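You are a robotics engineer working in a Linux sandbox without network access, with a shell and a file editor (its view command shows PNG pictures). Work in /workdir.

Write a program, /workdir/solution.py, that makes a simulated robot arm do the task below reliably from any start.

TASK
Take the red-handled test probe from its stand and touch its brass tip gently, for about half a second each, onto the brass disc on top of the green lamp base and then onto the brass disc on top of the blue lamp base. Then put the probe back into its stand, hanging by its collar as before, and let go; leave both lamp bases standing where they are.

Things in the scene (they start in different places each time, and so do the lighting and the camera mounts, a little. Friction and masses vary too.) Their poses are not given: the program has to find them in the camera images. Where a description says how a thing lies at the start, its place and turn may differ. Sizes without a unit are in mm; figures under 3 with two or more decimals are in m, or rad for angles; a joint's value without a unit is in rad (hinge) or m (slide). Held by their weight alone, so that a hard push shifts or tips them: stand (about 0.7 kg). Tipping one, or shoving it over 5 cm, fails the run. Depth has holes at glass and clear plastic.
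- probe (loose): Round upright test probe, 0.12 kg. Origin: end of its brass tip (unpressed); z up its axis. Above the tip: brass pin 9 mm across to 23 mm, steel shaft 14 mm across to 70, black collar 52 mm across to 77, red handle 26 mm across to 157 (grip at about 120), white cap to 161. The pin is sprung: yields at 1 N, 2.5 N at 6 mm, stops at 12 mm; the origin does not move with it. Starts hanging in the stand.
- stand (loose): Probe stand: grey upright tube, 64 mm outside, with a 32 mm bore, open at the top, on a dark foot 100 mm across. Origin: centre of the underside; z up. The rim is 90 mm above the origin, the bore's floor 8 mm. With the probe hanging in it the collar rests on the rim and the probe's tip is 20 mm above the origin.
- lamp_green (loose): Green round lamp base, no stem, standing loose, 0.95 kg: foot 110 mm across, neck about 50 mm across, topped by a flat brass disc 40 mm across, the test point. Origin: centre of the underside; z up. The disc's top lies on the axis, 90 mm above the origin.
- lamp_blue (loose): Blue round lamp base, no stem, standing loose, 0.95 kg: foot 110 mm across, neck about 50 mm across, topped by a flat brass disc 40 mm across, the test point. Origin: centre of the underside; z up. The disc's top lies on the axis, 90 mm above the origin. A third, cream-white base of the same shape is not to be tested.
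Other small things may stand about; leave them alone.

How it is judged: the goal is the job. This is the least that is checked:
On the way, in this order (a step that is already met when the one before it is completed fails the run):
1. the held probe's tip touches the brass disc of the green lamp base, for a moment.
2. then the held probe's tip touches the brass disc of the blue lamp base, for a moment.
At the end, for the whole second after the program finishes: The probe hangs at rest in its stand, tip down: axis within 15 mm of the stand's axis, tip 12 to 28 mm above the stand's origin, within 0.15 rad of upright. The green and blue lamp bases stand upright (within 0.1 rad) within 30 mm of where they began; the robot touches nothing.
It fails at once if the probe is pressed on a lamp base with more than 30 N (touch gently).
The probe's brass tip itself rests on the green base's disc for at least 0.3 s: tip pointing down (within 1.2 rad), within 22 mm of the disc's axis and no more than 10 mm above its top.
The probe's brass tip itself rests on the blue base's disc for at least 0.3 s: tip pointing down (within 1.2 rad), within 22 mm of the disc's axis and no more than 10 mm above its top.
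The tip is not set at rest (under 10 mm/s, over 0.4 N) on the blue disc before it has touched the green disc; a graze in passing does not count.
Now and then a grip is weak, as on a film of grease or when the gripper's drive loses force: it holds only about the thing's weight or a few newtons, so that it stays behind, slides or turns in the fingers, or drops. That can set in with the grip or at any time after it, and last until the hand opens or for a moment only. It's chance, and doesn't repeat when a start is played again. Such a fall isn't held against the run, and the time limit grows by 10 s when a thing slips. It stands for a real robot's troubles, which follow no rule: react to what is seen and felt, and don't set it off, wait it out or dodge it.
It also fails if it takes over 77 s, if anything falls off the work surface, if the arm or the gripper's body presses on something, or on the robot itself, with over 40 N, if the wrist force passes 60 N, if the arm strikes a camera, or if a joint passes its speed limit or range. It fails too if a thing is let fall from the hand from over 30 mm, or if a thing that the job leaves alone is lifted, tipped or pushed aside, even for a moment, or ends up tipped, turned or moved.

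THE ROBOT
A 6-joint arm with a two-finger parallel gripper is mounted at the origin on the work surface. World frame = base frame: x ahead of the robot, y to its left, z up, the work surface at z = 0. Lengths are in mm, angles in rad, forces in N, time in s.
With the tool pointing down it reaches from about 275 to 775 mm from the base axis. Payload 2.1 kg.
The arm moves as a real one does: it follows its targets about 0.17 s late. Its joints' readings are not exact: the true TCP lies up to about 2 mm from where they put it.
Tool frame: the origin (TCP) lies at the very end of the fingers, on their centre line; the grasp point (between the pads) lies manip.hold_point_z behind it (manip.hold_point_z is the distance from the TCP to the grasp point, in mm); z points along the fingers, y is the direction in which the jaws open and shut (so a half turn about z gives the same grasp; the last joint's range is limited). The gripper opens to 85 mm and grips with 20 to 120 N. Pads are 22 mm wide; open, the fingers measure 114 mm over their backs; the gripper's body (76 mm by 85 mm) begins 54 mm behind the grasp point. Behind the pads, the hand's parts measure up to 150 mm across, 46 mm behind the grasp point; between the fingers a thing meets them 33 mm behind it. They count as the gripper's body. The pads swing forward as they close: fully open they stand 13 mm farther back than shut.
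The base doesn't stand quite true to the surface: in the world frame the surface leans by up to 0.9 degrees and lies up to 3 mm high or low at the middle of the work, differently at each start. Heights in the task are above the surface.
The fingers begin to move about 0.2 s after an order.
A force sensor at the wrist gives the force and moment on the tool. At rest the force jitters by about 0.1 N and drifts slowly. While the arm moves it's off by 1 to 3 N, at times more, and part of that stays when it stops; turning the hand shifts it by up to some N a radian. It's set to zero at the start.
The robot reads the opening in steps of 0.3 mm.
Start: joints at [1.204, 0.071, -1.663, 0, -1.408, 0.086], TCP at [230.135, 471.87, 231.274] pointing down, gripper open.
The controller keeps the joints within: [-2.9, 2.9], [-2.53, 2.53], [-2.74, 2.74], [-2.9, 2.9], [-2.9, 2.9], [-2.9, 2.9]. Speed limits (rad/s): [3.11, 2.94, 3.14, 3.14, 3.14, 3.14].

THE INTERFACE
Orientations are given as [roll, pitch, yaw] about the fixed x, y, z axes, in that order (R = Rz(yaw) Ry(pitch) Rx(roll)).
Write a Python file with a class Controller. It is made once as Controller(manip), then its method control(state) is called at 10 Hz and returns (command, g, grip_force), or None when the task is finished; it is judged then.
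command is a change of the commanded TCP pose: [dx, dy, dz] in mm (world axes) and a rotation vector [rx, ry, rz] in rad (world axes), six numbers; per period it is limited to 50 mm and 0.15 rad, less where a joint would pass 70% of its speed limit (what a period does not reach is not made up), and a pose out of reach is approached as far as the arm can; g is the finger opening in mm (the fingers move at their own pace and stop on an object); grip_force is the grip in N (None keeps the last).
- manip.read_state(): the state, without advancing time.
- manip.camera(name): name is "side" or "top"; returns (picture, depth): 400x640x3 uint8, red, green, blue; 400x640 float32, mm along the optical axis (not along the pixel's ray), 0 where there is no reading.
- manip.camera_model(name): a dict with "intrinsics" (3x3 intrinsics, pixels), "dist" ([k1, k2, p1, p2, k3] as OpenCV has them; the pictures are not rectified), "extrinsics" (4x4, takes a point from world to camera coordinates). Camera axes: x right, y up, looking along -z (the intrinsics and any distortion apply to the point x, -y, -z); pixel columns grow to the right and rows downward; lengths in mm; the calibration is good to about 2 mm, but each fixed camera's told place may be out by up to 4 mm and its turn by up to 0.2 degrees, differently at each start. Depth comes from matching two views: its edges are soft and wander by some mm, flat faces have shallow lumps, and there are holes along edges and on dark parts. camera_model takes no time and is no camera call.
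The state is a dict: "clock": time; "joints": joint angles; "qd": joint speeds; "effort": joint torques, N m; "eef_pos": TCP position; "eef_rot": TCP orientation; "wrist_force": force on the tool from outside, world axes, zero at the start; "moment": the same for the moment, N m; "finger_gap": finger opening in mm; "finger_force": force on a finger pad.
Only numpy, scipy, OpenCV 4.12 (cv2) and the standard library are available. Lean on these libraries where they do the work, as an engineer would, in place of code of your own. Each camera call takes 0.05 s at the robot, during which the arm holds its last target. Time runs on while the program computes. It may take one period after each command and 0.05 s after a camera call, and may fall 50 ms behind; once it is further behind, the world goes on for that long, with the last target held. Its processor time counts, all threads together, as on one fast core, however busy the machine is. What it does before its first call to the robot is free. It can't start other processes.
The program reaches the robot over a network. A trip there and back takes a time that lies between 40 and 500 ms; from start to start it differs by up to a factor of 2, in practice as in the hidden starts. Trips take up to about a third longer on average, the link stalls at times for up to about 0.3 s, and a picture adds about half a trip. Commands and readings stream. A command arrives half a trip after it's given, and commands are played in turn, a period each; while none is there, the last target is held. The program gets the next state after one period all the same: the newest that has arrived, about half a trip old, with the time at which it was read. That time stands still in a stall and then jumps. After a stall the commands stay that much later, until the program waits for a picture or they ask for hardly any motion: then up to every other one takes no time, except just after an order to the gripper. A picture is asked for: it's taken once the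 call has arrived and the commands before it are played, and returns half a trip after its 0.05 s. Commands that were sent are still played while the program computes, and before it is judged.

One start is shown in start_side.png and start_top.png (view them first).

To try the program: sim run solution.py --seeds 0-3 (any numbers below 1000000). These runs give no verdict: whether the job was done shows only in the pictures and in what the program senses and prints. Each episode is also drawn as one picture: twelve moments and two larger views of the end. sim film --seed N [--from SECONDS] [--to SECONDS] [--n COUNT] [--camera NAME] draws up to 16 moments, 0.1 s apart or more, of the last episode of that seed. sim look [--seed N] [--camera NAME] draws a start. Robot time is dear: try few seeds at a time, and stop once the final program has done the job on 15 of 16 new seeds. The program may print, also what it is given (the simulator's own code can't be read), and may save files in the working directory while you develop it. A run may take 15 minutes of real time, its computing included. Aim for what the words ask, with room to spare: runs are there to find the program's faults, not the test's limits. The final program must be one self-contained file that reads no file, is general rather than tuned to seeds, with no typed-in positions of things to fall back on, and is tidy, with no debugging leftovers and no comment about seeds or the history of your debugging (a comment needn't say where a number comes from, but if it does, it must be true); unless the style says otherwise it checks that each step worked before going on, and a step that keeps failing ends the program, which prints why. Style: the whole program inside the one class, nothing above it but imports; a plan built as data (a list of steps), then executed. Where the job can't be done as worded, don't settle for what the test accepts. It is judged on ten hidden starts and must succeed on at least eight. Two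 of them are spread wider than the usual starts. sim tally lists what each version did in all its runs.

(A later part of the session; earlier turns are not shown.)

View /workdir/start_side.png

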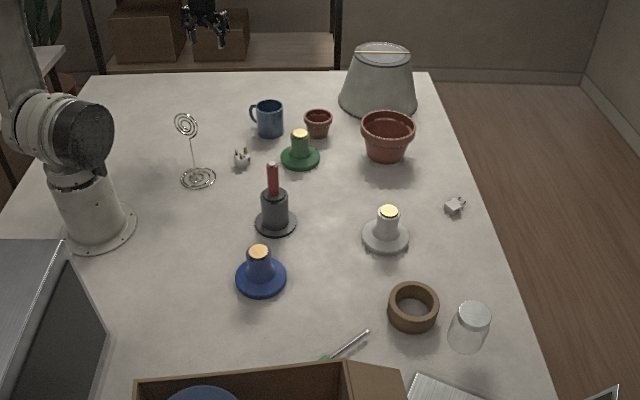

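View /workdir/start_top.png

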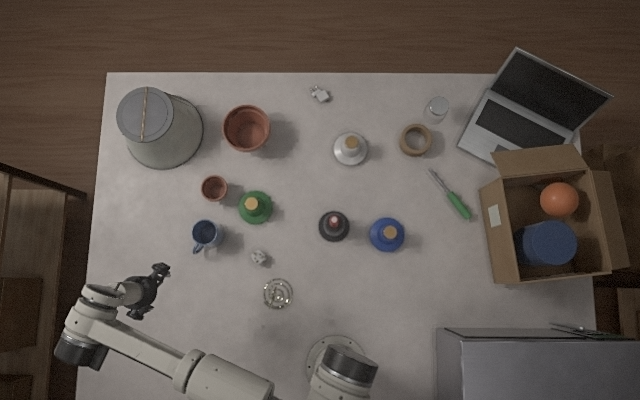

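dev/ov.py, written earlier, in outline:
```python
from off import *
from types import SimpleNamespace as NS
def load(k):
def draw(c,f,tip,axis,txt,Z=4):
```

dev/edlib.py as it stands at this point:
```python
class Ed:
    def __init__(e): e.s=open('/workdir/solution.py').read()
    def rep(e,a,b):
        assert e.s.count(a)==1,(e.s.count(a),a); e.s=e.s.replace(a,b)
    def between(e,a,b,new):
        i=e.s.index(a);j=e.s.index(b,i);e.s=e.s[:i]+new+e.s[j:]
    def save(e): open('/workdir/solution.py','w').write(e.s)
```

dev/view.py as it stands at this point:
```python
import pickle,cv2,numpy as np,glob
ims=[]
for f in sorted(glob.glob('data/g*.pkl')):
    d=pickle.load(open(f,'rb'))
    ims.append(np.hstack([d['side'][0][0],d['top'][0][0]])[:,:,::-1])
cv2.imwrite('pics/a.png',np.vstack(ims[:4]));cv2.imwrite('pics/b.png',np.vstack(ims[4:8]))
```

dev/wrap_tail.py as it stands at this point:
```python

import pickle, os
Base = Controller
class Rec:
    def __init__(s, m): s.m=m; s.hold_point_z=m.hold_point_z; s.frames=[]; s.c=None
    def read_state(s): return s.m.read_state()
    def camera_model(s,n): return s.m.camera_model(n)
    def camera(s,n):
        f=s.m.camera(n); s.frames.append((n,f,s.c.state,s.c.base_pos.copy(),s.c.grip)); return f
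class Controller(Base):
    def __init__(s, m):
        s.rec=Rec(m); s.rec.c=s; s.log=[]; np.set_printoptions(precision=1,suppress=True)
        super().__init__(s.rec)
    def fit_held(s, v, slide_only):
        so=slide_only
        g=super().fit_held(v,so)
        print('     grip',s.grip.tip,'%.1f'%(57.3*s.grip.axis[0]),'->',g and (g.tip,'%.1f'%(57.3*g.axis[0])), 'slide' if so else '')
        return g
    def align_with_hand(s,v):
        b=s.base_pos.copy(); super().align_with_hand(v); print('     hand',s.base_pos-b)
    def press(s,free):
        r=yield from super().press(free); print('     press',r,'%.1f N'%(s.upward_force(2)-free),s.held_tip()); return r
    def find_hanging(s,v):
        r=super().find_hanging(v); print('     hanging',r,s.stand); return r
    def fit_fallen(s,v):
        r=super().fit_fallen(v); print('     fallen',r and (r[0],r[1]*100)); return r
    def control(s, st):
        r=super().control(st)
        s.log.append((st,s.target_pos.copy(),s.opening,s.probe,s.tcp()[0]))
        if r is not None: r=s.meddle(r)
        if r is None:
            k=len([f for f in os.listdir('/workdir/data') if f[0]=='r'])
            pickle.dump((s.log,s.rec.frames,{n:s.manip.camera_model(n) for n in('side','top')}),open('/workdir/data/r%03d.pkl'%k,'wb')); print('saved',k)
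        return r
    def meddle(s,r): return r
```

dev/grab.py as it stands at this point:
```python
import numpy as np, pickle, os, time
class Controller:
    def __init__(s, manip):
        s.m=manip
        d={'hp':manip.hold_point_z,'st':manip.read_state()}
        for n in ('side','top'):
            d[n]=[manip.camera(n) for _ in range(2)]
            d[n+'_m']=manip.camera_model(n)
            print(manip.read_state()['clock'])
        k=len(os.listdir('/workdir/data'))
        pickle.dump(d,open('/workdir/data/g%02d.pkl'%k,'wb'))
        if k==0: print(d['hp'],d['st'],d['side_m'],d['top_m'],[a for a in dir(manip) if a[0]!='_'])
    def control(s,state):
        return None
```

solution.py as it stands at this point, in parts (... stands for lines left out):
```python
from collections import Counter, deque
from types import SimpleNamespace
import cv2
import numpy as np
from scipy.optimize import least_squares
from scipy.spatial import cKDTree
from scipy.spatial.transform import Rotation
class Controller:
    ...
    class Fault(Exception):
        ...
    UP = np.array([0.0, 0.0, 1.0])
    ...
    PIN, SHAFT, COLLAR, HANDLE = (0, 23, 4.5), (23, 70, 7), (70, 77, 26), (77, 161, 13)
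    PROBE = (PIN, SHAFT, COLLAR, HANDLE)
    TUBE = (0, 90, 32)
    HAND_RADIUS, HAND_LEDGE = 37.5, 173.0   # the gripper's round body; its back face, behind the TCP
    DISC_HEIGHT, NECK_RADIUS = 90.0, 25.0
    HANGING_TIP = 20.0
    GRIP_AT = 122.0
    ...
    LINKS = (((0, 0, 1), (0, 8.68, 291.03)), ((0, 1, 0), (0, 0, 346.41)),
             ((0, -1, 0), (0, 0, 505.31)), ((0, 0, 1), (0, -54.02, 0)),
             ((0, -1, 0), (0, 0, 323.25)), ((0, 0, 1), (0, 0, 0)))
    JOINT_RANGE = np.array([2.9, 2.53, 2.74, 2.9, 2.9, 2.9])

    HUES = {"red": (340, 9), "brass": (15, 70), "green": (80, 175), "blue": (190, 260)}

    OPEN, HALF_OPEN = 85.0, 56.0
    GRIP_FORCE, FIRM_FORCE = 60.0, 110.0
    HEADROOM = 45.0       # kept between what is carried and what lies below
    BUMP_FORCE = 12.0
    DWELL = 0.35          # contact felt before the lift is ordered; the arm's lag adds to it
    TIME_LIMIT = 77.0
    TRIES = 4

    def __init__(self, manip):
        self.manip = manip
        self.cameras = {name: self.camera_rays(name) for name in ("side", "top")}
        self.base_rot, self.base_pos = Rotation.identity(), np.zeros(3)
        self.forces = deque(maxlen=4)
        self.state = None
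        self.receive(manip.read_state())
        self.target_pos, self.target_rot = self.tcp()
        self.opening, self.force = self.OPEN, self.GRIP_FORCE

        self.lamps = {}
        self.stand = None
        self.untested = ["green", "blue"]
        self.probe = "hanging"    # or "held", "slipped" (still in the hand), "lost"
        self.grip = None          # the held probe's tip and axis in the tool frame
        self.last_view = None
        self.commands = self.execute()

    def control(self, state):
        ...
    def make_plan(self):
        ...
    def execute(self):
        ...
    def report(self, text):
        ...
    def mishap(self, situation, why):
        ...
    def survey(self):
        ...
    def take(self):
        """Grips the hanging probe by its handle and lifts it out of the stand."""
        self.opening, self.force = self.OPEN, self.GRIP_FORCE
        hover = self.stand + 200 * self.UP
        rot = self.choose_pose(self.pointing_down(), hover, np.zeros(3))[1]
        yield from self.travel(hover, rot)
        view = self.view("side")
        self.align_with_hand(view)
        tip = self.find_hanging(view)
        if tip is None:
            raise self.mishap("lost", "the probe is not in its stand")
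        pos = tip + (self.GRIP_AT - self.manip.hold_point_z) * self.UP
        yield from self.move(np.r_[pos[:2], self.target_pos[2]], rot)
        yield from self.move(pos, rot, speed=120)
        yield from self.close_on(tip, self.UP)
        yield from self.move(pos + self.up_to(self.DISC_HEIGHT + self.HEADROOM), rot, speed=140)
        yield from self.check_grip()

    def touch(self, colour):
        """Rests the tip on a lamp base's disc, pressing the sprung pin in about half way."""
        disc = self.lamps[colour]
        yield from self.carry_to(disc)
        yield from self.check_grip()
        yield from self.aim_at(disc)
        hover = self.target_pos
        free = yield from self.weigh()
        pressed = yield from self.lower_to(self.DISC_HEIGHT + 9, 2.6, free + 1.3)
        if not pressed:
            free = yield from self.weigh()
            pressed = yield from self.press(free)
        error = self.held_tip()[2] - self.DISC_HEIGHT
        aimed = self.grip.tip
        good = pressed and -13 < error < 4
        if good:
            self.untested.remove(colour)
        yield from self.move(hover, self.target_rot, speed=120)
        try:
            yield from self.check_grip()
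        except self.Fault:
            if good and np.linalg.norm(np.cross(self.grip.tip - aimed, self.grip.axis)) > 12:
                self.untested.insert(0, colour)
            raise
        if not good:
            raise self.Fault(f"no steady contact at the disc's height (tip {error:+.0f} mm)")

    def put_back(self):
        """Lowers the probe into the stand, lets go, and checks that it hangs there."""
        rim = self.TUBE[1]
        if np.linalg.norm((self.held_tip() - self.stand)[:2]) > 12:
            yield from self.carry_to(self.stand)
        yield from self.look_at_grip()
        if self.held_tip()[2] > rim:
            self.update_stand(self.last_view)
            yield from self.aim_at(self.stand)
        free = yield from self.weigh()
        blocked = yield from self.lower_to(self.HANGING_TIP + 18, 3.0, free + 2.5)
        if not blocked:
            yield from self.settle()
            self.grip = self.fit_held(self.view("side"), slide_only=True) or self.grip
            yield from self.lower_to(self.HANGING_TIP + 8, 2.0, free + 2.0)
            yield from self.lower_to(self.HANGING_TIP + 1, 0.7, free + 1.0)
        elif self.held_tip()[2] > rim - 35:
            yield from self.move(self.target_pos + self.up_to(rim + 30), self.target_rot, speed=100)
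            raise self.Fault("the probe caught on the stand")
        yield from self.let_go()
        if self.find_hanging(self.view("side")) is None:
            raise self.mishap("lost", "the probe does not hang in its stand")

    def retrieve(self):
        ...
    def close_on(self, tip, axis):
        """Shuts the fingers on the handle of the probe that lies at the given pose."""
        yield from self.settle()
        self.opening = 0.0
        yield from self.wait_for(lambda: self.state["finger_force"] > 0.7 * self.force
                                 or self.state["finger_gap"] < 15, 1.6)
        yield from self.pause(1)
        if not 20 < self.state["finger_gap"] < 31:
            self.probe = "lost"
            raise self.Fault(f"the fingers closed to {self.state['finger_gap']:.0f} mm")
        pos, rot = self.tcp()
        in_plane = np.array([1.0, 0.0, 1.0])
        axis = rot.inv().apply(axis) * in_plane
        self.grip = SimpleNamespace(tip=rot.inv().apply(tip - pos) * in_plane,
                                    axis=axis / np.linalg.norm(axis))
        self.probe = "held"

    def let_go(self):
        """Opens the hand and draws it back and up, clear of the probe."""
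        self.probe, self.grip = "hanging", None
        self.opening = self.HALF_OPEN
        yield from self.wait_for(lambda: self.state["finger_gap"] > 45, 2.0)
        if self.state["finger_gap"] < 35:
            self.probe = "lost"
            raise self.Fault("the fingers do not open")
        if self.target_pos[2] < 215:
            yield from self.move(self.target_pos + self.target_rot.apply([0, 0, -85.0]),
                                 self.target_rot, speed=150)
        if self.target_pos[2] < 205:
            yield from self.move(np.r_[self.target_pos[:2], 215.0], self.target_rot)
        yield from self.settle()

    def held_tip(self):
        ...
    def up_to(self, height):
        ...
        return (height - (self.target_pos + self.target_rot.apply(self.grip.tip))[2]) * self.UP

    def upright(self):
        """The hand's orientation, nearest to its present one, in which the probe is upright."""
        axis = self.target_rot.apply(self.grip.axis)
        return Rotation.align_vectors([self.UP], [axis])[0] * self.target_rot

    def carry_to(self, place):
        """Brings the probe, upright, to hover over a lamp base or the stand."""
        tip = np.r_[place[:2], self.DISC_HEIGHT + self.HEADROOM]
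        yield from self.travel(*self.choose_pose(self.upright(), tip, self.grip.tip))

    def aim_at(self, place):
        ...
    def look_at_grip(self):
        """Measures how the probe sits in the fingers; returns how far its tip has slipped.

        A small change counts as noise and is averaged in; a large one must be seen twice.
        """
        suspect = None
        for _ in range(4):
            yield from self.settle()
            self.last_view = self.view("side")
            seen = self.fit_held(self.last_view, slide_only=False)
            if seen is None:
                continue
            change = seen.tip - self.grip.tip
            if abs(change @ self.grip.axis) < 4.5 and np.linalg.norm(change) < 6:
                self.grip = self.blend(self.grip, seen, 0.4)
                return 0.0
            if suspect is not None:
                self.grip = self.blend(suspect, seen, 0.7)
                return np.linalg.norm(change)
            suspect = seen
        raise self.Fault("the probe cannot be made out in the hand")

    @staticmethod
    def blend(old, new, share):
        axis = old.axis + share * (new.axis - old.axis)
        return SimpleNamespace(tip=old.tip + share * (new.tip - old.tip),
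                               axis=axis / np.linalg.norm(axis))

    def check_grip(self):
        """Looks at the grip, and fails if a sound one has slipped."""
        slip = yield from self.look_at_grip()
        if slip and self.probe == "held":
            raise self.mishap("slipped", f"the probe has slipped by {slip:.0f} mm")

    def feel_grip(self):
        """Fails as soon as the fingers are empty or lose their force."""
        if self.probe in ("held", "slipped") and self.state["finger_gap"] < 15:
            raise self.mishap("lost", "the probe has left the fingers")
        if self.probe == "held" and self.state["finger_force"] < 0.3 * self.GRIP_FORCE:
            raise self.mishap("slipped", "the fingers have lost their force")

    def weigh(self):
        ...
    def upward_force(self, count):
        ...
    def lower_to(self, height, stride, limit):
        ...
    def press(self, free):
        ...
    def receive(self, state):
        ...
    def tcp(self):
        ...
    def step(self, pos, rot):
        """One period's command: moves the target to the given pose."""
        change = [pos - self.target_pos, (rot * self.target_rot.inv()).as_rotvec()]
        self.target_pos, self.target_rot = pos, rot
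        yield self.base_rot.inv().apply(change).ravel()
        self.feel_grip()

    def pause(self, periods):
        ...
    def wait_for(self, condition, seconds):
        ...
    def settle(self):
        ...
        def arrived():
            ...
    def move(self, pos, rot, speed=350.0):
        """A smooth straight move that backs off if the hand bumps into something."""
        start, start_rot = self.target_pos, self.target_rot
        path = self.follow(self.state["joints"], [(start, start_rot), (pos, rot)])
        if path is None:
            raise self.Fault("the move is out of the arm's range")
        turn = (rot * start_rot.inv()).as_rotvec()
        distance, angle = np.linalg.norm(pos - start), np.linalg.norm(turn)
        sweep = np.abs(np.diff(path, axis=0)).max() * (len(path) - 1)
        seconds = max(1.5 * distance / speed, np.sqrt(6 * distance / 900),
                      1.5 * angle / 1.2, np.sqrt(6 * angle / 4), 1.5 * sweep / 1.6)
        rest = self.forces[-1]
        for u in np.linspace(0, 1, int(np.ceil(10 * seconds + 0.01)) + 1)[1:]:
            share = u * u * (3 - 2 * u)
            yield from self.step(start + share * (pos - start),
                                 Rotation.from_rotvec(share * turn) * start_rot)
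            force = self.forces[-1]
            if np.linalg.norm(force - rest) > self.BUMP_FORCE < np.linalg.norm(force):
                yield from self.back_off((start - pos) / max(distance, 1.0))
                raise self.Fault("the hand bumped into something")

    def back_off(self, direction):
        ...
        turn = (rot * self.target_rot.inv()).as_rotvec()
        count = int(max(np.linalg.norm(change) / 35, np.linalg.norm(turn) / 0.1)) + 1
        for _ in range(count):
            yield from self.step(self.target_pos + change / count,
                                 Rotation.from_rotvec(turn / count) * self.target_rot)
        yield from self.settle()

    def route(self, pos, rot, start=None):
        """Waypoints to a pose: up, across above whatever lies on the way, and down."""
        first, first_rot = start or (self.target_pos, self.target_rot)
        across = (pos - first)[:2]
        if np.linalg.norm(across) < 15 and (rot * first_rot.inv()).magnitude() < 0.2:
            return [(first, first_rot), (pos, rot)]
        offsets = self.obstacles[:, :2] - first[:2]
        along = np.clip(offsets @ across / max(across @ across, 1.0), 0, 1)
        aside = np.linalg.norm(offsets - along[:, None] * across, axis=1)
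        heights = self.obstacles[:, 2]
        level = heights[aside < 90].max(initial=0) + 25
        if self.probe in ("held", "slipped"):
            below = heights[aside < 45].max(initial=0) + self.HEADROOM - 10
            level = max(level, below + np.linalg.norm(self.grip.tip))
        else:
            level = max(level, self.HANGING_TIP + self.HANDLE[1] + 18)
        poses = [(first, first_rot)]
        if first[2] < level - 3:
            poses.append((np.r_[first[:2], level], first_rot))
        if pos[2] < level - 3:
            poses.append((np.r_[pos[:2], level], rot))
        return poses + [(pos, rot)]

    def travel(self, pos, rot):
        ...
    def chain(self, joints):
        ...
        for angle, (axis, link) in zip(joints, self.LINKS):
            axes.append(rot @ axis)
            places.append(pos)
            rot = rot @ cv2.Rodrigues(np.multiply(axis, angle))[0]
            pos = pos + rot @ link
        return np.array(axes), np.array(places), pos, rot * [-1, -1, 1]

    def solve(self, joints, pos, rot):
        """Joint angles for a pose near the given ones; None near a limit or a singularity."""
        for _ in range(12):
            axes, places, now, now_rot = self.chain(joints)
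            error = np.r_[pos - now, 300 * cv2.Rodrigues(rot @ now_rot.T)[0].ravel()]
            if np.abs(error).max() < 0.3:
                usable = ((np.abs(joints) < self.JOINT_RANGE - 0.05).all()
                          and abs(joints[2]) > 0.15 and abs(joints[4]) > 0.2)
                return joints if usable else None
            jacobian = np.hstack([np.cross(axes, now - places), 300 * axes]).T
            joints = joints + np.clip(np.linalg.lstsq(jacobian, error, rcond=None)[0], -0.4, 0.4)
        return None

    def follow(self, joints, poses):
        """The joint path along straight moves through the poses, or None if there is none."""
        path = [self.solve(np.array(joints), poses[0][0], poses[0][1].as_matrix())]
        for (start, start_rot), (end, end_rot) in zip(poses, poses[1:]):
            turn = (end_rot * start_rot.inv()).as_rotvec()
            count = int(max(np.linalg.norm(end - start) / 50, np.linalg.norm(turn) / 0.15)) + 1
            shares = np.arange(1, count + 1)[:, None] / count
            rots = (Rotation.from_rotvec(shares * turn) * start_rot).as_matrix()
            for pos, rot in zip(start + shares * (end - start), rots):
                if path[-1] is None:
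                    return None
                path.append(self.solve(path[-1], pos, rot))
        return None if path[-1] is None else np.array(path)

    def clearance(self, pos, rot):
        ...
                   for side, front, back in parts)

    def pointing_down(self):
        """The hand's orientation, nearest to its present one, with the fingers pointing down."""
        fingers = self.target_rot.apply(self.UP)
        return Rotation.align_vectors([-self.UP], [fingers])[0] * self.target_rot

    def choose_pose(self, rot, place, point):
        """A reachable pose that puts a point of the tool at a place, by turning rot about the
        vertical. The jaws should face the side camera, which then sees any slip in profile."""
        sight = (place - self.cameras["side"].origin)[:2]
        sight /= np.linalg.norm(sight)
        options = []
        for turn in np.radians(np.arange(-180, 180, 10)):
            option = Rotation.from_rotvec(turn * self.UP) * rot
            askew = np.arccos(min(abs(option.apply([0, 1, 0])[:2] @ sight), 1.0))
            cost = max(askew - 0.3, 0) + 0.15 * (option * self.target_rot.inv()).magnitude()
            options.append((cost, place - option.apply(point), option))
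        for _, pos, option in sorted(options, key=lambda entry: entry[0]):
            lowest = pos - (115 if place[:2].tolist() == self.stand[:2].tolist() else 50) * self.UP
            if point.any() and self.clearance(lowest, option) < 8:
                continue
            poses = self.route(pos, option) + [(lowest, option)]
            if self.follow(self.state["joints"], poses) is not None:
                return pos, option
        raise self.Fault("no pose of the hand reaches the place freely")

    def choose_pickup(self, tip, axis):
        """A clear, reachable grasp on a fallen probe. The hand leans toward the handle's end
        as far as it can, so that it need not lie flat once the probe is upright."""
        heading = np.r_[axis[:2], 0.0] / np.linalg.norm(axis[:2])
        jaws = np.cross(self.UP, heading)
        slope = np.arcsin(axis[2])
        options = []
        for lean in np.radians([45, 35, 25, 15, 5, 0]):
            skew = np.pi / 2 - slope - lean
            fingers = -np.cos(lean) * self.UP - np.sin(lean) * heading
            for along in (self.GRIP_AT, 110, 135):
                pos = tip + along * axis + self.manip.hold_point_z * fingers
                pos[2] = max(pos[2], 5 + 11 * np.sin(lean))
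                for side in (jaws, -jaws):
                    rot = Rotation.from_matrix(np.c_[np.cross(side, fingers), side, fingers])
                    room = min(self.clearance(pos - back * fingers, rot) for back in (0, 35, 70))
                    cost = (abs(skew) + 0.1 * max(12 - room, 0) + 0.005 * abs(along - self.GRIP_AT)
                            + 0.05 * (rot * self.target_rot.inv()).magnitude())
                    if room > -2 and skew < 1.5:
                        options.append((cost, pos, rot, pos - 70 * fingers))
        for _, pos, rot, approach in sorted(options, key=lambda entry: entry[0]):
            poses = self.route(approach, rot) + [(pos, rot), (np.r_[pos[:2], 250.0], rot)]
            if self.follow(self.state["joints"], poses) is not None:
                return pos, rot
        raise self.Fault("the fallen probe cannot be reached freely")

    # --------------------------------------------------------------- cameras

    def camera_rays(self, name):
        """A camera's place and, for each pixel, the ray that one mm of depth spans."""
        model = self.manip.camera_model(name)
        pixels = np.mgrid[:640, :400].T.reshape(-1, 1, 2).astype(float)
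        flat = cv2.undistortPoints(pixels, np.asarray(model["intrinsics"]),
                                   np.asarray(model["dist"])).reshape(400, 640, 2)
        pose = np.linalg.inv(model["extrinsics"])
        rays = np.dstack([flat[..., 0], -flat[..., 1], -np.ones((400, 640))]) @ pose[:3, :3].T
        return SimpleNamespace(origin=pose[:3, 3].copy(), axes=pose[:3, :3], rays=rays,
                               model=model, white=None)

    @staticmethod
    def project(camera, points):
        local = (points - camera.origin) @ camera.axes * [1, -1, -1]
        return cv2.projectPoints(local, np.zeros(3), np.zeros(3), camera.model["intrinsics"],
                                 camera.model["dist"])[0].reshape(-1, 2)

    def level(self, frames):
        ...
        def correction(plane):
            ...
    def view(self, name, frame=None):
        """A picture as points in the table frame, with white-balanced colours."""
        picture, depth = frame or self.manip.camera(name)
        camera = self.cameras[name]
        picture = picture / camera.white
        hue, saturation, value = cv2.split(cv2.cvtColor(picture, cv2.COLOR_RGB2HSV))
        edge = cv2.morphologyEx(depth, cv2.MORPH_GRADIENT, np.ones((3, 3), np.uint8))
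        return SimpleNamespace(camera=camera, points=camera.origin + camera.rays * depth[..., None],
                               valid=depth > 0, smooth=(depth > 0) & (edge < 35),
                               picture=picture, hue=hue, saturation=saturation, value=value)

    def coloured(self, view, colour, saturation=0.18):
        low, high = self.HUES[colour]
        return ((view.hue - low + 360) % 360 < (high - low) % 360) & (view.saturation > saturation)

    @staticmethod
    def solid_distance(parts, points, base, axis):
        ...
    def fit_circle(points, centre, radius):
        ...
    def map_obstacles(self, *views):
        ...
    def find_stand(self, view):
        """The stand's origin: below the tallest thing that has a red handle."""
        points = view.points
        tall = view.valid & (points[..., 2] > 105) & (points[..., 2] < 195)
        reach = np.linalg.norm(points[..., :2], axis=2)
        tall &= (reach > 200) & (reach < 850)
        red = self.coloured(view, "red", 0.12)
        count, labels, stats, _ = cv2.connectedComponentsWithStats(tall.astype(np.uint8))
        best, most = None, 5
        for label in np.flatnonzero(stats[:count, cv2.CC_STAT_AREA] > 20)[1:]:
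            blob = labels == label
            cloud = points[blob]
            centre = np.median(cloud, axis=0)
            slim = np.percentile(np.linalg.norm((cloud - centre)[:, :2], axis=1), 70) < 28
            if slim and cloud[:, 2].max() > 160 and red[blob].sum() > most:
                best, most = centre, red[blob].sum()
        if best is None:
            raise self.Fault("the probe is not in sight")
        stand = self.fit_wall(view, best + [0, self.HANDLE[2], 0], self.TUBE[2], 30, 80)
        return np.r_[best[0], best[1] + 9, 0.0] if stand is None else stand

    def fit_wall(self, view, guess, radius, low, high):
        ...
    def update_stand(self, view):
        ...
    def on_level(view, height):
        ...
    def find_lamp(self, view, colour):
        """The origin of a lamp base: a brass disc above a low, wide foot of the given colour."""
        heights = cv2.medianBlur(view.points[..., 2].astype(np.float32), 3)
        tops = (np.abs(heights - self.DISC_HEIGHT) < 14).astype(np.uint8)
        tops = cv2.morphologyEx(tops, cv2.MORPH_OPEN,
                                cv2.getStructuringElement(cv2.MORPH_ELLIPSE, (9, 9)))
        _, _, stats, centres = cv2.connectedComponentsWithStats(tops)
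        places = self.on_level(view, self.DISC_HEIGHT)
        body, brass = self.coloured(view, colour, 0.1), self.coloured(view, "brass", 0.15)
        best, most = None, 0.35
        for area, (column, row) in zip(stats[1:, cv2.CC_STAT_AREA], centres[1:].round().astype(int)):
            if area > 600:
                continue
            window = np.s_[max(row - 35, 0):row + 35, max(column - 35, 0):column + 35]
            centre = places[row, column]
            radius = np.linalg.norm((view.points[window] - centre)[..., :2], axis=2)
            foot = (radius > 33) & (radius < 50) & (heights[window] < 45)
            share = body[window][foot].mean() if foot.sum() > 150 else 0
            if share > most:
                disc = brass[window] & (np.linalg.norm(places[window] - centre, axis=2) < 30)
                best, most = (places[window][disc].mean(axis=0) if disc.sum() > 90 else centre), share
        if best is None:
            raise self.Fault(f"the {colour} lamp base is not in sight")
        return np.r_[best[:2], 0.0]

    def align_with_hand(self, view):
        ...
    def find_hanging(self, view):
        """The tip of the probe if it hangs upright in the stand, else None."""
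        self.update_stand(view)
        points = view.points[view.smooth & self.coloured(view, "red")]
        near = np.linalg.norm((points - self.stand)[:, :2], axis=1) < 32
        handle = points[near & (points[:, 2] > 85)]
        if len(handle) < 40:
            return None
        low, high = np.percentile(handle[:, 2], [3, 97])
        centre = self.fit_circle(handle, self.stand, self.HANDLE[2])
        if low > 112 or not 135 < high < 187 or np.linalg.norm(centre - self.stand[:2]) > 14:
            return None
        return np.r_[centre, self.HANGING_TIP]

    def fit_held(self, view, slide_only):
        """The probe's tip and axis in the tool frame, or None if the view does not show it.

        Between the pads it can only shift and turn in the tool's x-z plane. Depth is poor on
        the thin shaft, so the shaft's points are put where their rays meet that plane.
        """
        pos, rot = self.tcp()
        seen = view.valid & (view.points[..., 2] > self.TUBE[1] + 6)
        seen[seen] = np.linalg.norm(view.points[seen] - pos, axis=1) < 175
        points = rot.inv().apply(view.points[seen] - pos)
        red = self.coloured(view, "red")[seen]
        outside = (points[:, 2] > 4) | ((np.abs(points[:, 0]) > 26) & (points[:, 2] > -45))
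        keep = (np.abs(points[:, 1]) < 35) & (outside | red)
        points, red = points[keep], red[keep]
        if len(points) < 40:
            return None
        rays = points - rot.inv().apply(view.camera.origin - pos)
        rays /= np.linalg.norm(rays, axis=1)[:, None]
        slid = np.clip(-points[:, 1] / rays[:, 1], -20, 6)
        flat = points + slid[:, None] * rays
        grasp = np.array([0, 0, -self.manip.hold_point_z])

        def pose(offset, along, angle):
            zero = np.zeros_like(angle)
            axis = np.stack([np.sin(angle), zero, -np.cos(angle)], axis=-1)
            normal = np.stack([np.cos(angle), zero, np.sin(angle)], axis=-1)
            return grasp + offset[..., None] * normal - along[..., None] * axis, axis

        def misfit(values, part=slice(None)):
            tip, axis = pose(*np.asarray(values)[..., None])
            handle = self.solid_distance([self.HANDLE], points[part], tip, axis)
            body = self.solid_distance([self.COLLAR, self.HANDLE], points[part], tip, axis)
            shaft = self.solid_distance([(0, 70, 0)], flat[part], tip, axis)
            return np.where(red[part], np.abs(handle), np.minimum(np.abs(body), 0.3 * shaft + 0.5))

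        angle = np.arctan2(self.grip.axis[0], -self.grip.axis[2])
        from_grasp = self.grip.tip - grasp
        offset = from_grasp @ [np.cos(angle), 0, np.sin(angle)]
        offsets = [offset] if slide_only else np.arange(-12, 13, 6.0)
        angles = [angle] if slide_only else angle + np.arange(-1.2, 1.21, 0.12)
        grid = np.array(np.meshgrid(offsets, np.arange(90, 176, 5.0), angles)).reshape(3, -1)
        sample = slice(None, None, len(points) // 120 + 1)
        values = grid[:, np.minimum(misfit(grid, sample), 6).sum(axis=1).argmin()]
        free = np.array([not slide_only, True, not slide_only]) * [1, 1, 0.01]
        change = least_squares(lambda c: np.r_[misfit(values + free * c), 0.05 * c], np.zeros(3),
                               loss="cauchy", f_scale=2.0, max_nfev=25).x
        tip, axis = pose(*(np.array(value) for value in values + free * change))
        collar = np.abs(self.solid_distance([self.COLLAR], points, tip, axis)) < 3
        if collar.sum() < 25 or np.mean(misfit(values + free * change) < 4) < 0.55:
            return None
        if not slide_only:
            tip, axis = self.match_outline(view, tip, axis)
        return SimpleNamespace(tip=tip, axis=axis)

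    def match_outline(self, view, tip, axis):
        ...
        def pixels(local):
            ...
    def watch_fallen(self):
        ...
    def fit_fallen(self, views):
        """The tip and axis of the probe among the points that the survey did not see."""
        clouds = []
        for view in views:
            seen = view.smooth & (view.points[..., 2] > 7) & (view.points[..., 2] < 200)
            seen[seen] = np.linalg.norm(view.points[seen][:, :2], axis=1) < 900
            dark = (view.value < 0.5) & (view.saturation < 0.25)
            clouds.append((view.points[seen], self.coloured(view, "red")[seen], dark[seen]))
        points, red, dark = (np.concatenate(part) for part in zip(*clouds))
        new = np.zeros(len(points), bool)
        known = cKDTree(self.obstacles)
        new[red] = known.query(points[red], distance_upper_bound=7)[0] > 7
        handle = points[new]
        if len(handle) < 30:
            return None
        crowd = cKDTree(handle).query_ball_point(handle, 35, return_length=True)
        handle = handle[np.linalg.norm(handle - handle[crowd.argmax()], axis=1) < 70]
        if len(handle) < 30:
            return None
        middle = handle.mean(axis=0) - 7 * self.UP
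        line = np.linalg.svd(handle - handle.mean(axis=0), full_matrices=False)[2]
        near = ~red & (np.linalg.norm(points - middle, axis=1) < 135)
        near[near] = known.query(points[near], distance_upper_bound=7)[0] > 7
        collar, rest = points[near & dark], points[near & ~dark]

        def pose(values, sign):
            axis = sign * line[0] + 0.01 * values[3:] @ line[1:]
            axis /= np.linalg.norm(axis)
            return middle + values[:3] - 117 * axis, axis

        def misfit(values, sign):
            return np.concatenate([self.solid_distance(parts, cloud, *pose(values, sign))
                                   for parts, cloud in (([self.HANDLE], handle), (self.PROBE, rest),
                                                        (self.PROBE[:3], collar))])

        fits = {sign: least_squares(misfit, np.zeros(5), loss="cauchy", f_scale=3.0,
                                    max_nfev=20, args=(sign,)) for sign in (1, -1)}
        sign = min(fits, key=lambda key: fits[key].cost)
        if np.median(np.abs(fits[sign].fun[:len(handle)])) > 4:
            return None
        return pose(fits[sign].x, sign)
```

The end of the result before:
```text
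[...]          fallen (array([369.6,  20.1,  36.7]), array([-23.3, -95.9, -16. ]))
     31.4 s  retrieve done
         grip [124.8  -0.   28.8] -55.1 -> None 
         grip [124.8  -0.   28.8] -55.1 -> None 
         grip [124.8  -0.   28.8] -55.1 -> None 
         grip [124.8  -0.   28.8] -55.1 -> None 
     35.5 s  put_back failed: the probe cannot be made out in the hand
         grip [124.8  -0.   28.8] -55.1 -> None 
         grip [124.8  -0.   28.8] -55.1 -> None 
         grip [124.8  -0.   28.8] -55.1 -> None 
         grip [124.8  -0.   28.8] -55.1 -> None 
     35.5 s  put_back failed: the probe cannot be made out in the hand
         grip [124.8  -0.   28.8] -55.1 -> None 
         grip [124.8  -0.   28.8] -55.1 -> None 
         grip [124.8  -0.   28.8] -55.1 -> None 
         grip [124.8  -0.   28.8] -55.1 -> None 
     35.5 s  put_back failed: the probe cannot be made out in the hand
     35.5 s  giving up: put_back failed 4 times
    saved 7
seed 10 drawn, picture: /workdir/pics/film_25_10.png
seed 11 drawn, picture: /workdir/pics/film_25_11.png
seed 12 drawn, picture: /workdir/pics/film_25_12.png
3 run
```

```bash
cd /workdir; sed -i 's/        if r is None:$/        if r is None or (st["clock"]>75.5 and not hasattr(s,"sv")):\n            s.sv=1/' dev/wrap_tail.py; sed -i "s/'wb'))$/'wb'))/" dev/grab.py; sed -i "s/k=len(os.listdir('\/workdir\/data'))/k=len([f for f in os.listdir('\/workdir\/data') if f[0]=='g'])/" dev/grab.py; sim run dev/grab.py --seeds 10 | tail -1
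cat > dev/t3.py <<'E'
from ov import *
d=pickle.load(open('data/g08.pkl','rb'))
c=mk(d['st'],{n:d[n][0] for n in('side','top')},{n:d[n+'_m'] for n in('side','top')})
v=c.view('side');print(c.find_hanging(v),c.cameras['side'].white)
k=(np.linalg.norm((v.points-c.stand)[...,:2],axis=2)<20)&v.smooth
for z in range(100,180,10):
    j=k&(v.points[...,2]>z)&(v.points[...,2]<z+10);print(z,j.sum(),np.percentile((v.hue[j]+180)%360-180,[10,50,90]),100*np.percentile(v.saturation[j],[10,50,90]))
ims=[d['side'][0][0]]
for k,t in((7,33),(8,33)):
    c,log,fr=load(k);f=[x for x in fr if x[2]['clock']>t][0];ims.append(f[1][0]);print(f[2]['joints']*57.3,f[2]['eef_pos'])
    if k==7: ims.append([x for x in fr if x[0]=='top'][1][1][0])
cv2.imwrite('pics/a.png',cv2.resize(np.vstack([np.hstack(ims[:2]),np.hstack(ims[2:])])[:,:,::-1],None,fx=1.4,fy=1.4))
E
python3 dev/t3.py; sim film --seed 11 --from 17.5 --to 45 --n 16
```

View /workdir/pics/a.png

```text
1 run
None [141. 137. 129.]
100 52 [-2.8  2.5  5.9] [ 6.9  9.6 13. ]
110 34 [-3.2  1.3  2.7] [11.3 14.  15.1]
120 28 [-2.4  1.4  2.2] [14.3 15.8 16.7]
130 22 [-2.2  1.2  1.9] [15.  16.1 16.9]
140 25 [-2.   1.8  6.8] [15.  16.6 17.4]
150 25 [-2.7 -1.5  2.3] [15.6 16.6 17.6]
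160 24 [-2.2 -1.   1.8] [16.  17.  18.1]
170 43 [-9.1 -1.1  2.3] [ 8.8 18.6 19.9]
[  18.6   70.3  -25.1    5.4 -158.2    6.1] [502.3 133.8 264.7]
[   5.1   62.5  -48.   -13.9 -150.5  -12.9] [472.8 -40.4 240.2]
picture: /workdir/pics/part_0_11.png
```

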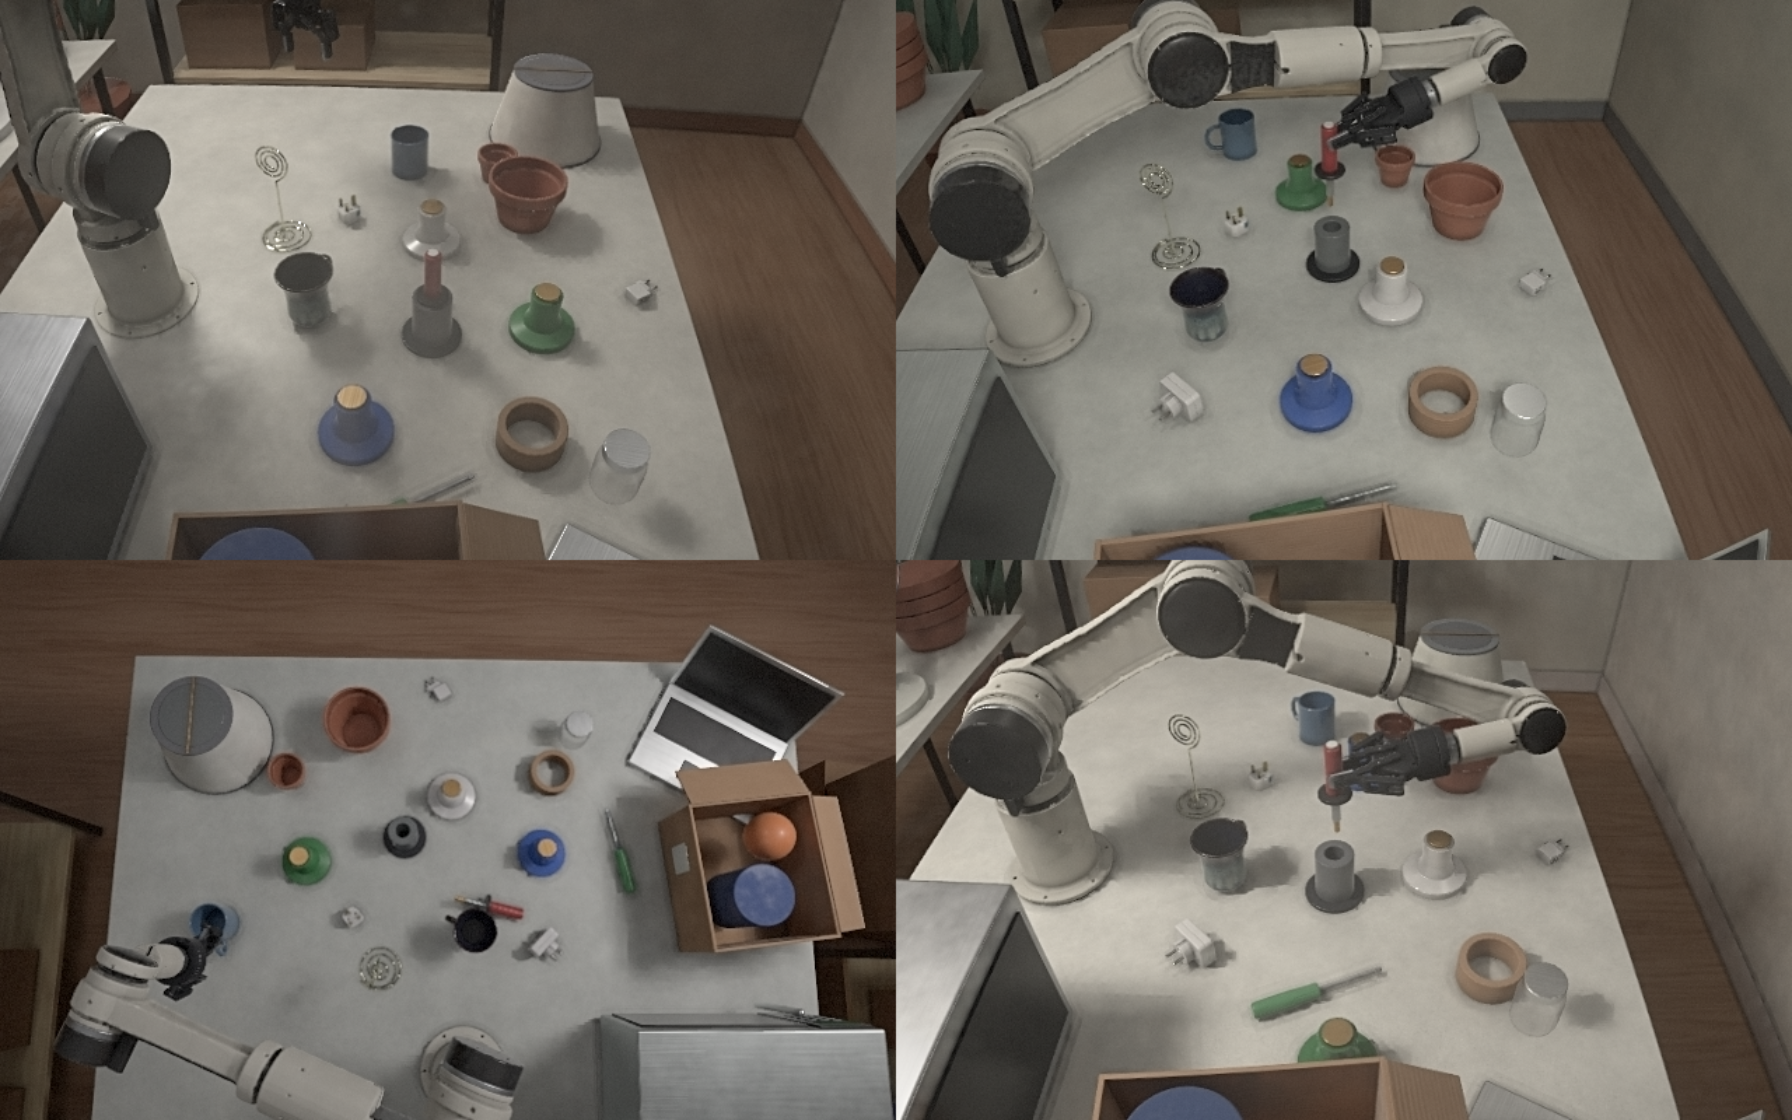

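```bash
cd /workdir; cat > dev/ed3.py <<'E'
from edlib import Ed
e=Ed()
e.rep("hue=hue, saturation=saturation, value=value)","hue=hue, chroma=saturation * value, value=value)")
e.between("    def coloured(","    @staticmethod\n    def solid_distance",'''    def coloured(self, view, colour, chroma=0.06):
        low, high = self.HUES[colour]
        return ((view.hue - low + 360) % 360 < (high - low) % 360) & (view.chroma > chroma)

''')
e.rep('self.coloured(view, "red", 0.12)','self.coloured(view, "red", 0.03)')
e.rep('''        body, brass = self.coloured(view, colour, 0.1), self.coloured(view, "brass", 0.15)
        best, most = None, 0.35
''','''        tint = view.chroma * self.coloured(view, colour, 0.0)
        brass = self.coloured(view, "brass")
        best, most = None, 0.03
''')
e.rep("share = body[window][foot].mean() if","strength = tint[window][foot].mean() if")
e.rep("            if share > most:\n","            if strength > most:\n")
e.rep("                best, most = (places[window][disc].mean(axis=0) if disc.sum() > 90 else centre), share\n",
"                best = places[window][disc].mean(axis=0) if disc.sum() > 90 else centre\n                most = strength\n")
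e.rep("(view.value < 0.5) & (view.saturation < 0.25)","(view.value < 0.5) & (view.chroma < 0.06)")
e.between("        points = view.points[view.smooth & self.coloured(view, \"red\")]","    def fit_held",'''        height = view.points[..., 2]
        column = (view.smooth & (height > 108) & (height < 190)
                  & (np.linalg.norm((view.points - self.stand)[..., :2], axis=2) < 32))
        if column.sum() < 50:
            return None
        handle = view.points[column & (view.chroma > 0.5 * np.median(view.chroma[column]))]
        centre = self.fit_circle(handle, self.stand, self.HANDLE[2])
        astray = np.abs(np.linalg.norm(handle[:, :2] - centre, axis=1) - self.HANDLE[2])
        low, high = np.percentile(handle[:, 2], [3, 97])
        if (low > 120 or not 150 < high < 185 or np.median(astray) > 3
                or np.linalg.norm(centre - self.stand[:2]) > 14):
            return None
        return np.r_[centre, self.HANGING_TIP]

''')
e.between("        if self.target_pos[2] < 215:","        yield from self.settle()\n\n    def held_tip",'''        if self.target_pos[2] < self.CLEAR_OF_PROBE:
            yield from self.move(np.r_[self.target_pos[:2], self.CLEAR_OF_PROBE], self.target_rot,
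                                 speed=180)
''')
e.rep('"""Opens the hand and draws it back and up, clear of the probe."""','"""Opens the hand and lifts it clear of the probe."""')
e.rep("    BUMP_FORCE = 12.0\n","    CLEAR_OF_PROBE = 205.0   # height of the TCP at which the fingers pass over the hanging probe\n    BUMP_FORCE = 12.0\n")
e.rep("hover = self.stand + 200 * self.UP","hover = self.stand + self.CLEAR_OF_PROBE * self.UP")
e.rep("level = max(level, self.HANGING_TIP + self.HANDLE[1] + 18)","level = max(level, self.CLEAR_OF_PROBE)")
e.rep('''            suspect = seen
        raise self.Fault("the probe cannot be made out in the hand")
''','''            suspect = seen
        self.grip = suspect or self.grip
        self.report("the grip cannot be made out well: going on by feel")
        return 0.0
''')
e.between("    def feel_grip(","    def weigh",'''    def feel_grip(self, slow):
        """Fails if the fingers are empty, or have lost their force and a stop would not jolt."""
        if self.probe in ("held", "slipped") and self.state["finger_gap"] < 15:
            raise self.mishap("lost", "the probe has left the fingers")
        if self.probe == "held" and slow and self.state["finger_force"] < 0.3 * self.GRIP_FORCE:
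            raise self.mishap("slipped", "the fingers have lost their force")

''')
e.rep("        self.feel_grip()\n","        self.feel_grip(slow=np.linalg.norm(change[0]) < 15)\n")
e.between("    def solve(","        for _ in range(12)",'''    def solve(self, joints, pos, rot, margin):
        """Joint angles for a pose near the given ones; None near a limit or a singularity."""
''')
e.rep('''self.JOINT_RANGE - 0.05).all()
                          and abs(joints[2]) > 0.15 and abs(joints[4]) > 0.2)''','''self.JOINT_RANGE - 0.04 - margin).all()
                          and np.abs(joints[[2, 4]]).min() > 0.12 + 2 * margin)''')
e.rep("def follow(self, joints, poses):","def follow(self, poses, margin=0.0):")
e.rep("path = [self.solve(np.array(joints), poses[0][0], poses[0][1].as_matrix())]",'path = [self.solve(np.array(self.state["joints"]), poses[0][0], poses[0][1].as_matrix(), 0)]')
e.rep("self.solve(path[-1], pos, rot))","self.solve(path[-1], pos, rot, margin))")
e.rep('self.follow(self.state["joints"], [(start, start_rot), (pos, rot)])','self.follow([(start, start_rot), (pos, rot)])')
e.between("    def choose_pose(","    def choose_pickup",'''    def first_reachable(self, options, what):
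        """The pose of the cheapest (cost, pose, waypoints) option that the arm can follow."""
        options.sort(key=lambda option: option[0])
        for margin in (0.15, 0.04):
            for _, pose, waypoints in options:
                if self.follow(self.route(*waypoints[0]) + waypoints[1:], margin) is not None:
                    return pose
        raise self.Fault(f"the hand cannot reach {what} freely")

    def choose_pose(self, rot, place, point, descent):
        """A pose that puts a point of the tool at a place and leaves room to go down from there,
        found by turning rot about the vertical. The jaws should face the side camera, which
        then sees any slip in profile, and the hand should not lean into its view."""
        sight = (place - self.cameras["side"].origin)[:2]
        sight /= np.linalg.norm(sight)
        options = []
        for turn in np.radians(np.arange(-180, 180, 15)):
            option = Rotation.from_rotvec(turn * self.UP) * rot
            pos = place - option.apply(point)
            lowest = pos - descent * self.UP
            jaws, fingers = option.apply([[0, 1, 0], [0, 0, 1]])[:, :2] @ sight
            room = self.clearance(lowest, option)
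            cost = (max(np.arccos(min(abs(jaws), 1.0)) - 0.25, 0) + 2 * max(fingers, 0)
                    + 0.15 * (option * self.target_rot.inv()).magnitude() + 0.05 * max(20 - room, 0))
            if room > 3:
                options.append((cost, (pos, option), [(pos, option), (lowest, option)]))
        return self.first_reachable(options, "the place")

''')
e.between("                    if room > -2 and skew","    # --------------------------------------------------------------- cameras",'''                    waypoints = [(pos - 70 * fingers, rot), (pos, rot), (np.r_[pos[:2], 250], rot)]
                    if room > -2 and skew < 1.55:
                        options.append((cost, (pos, rot), waypoints))
        return self.first_reachable(options, "the fallen probe")

''')
e.rep("hover, np.zeros(3))[1]","hover, np.zeros(3), 85)[1]")
e.rep("    def carry_to(self, place):","    def carry_to(self, place, descent):")
e.rep("tip, self.grip.tip))","tip, self.grip.tip, descent))")
e.rep("self.carry_to(disc)","self.carry_to(disc, self.HEADROOM + 8)")
e.rep("self.carry_to(self.stand)","self.carry_to(self.stand, self.HEADROOM + rim - self.HANGING_TIP)")
e.rep('''    def route(self, pos, rot, start=None):''','''    def route(self, pos, rot):''')
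e.rep("start or (self.target_pos, self.target_rot)","self.target_pos, self.target_rot")
e.save()
E
python3 dev/ed3.py; sed -i 's/^print(c.find.*//' dev/t3.py; cat > dev/t4.py <<'E'
from ov import *
import solution
T=[]
for k,t in((7,33),(8,33),(8,8.5)):
    c,log,fr=load(k)
    n,f,st,b,g=[x for x in fr if x[2]['clock']>t][0]
    c.state=st;c.base_pos=b;c.grip=g;pos,rot=c.tcp();v=c.view('side',f)
    def tr(fr,ev,a):
        if fr.f_code.co_name=='fit_held':
            def loc(fr,ev,a):
                if ev=='return': L.update(fr.f_locals)
                return loc
            return loc
    L={};sys.settrace(tr);r=c.fit_held(v,False);sys.settrace(None)
    m=L['misfit'](L['values']+L['free']*L['change'])
    print(r,L['values'],L['change'],L['collar'].sum(),np.mean(m<4),len(m),L['red'].sum())
    im=draw(c,f,pos+rot.apply(L['tip']),rot.apply(L['axis']),'',8);T.append(im.copy())
    u,w=c.project(c.cameras['side'],(pos+rot.apply(L['tip']+55*L['axis']))[None])[0].astype(int)
    for p,mm in zip(c.project(c.cameras['side'],pos+rot.apply(L['points'])),m):cv2.circle(im,tuple(((p-[u-30,w-50]+.5)*8).astype(int).tolist()),2,(255,0,0) if mm<4 else (0,0,255),-1)
    T.append(im)
grid(T,3)
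E
python3 dev/t4.py
```

View /workdir/pics/a.png

```text
None [-12.  140.   -1.2] [ -2.1 -37.8  40.2] 48 0.05058365758754864 2313 370
namespace(tip=array([108.3,   0. ,  -0.7]), axis=array([-1. ,  0. , -0.1])) [ -6.  110.   -1.4] [-2.  -0.5 -4.5] 143 0.887719298245614 570 296
namespace(tip=array([  1.,   0., 104.]), axis=array([-0.,  0., -1.])) [  0. 125.   0.] [ 0.6 -2.3 -0.1] 332 0.8542568542568543 693 191
```

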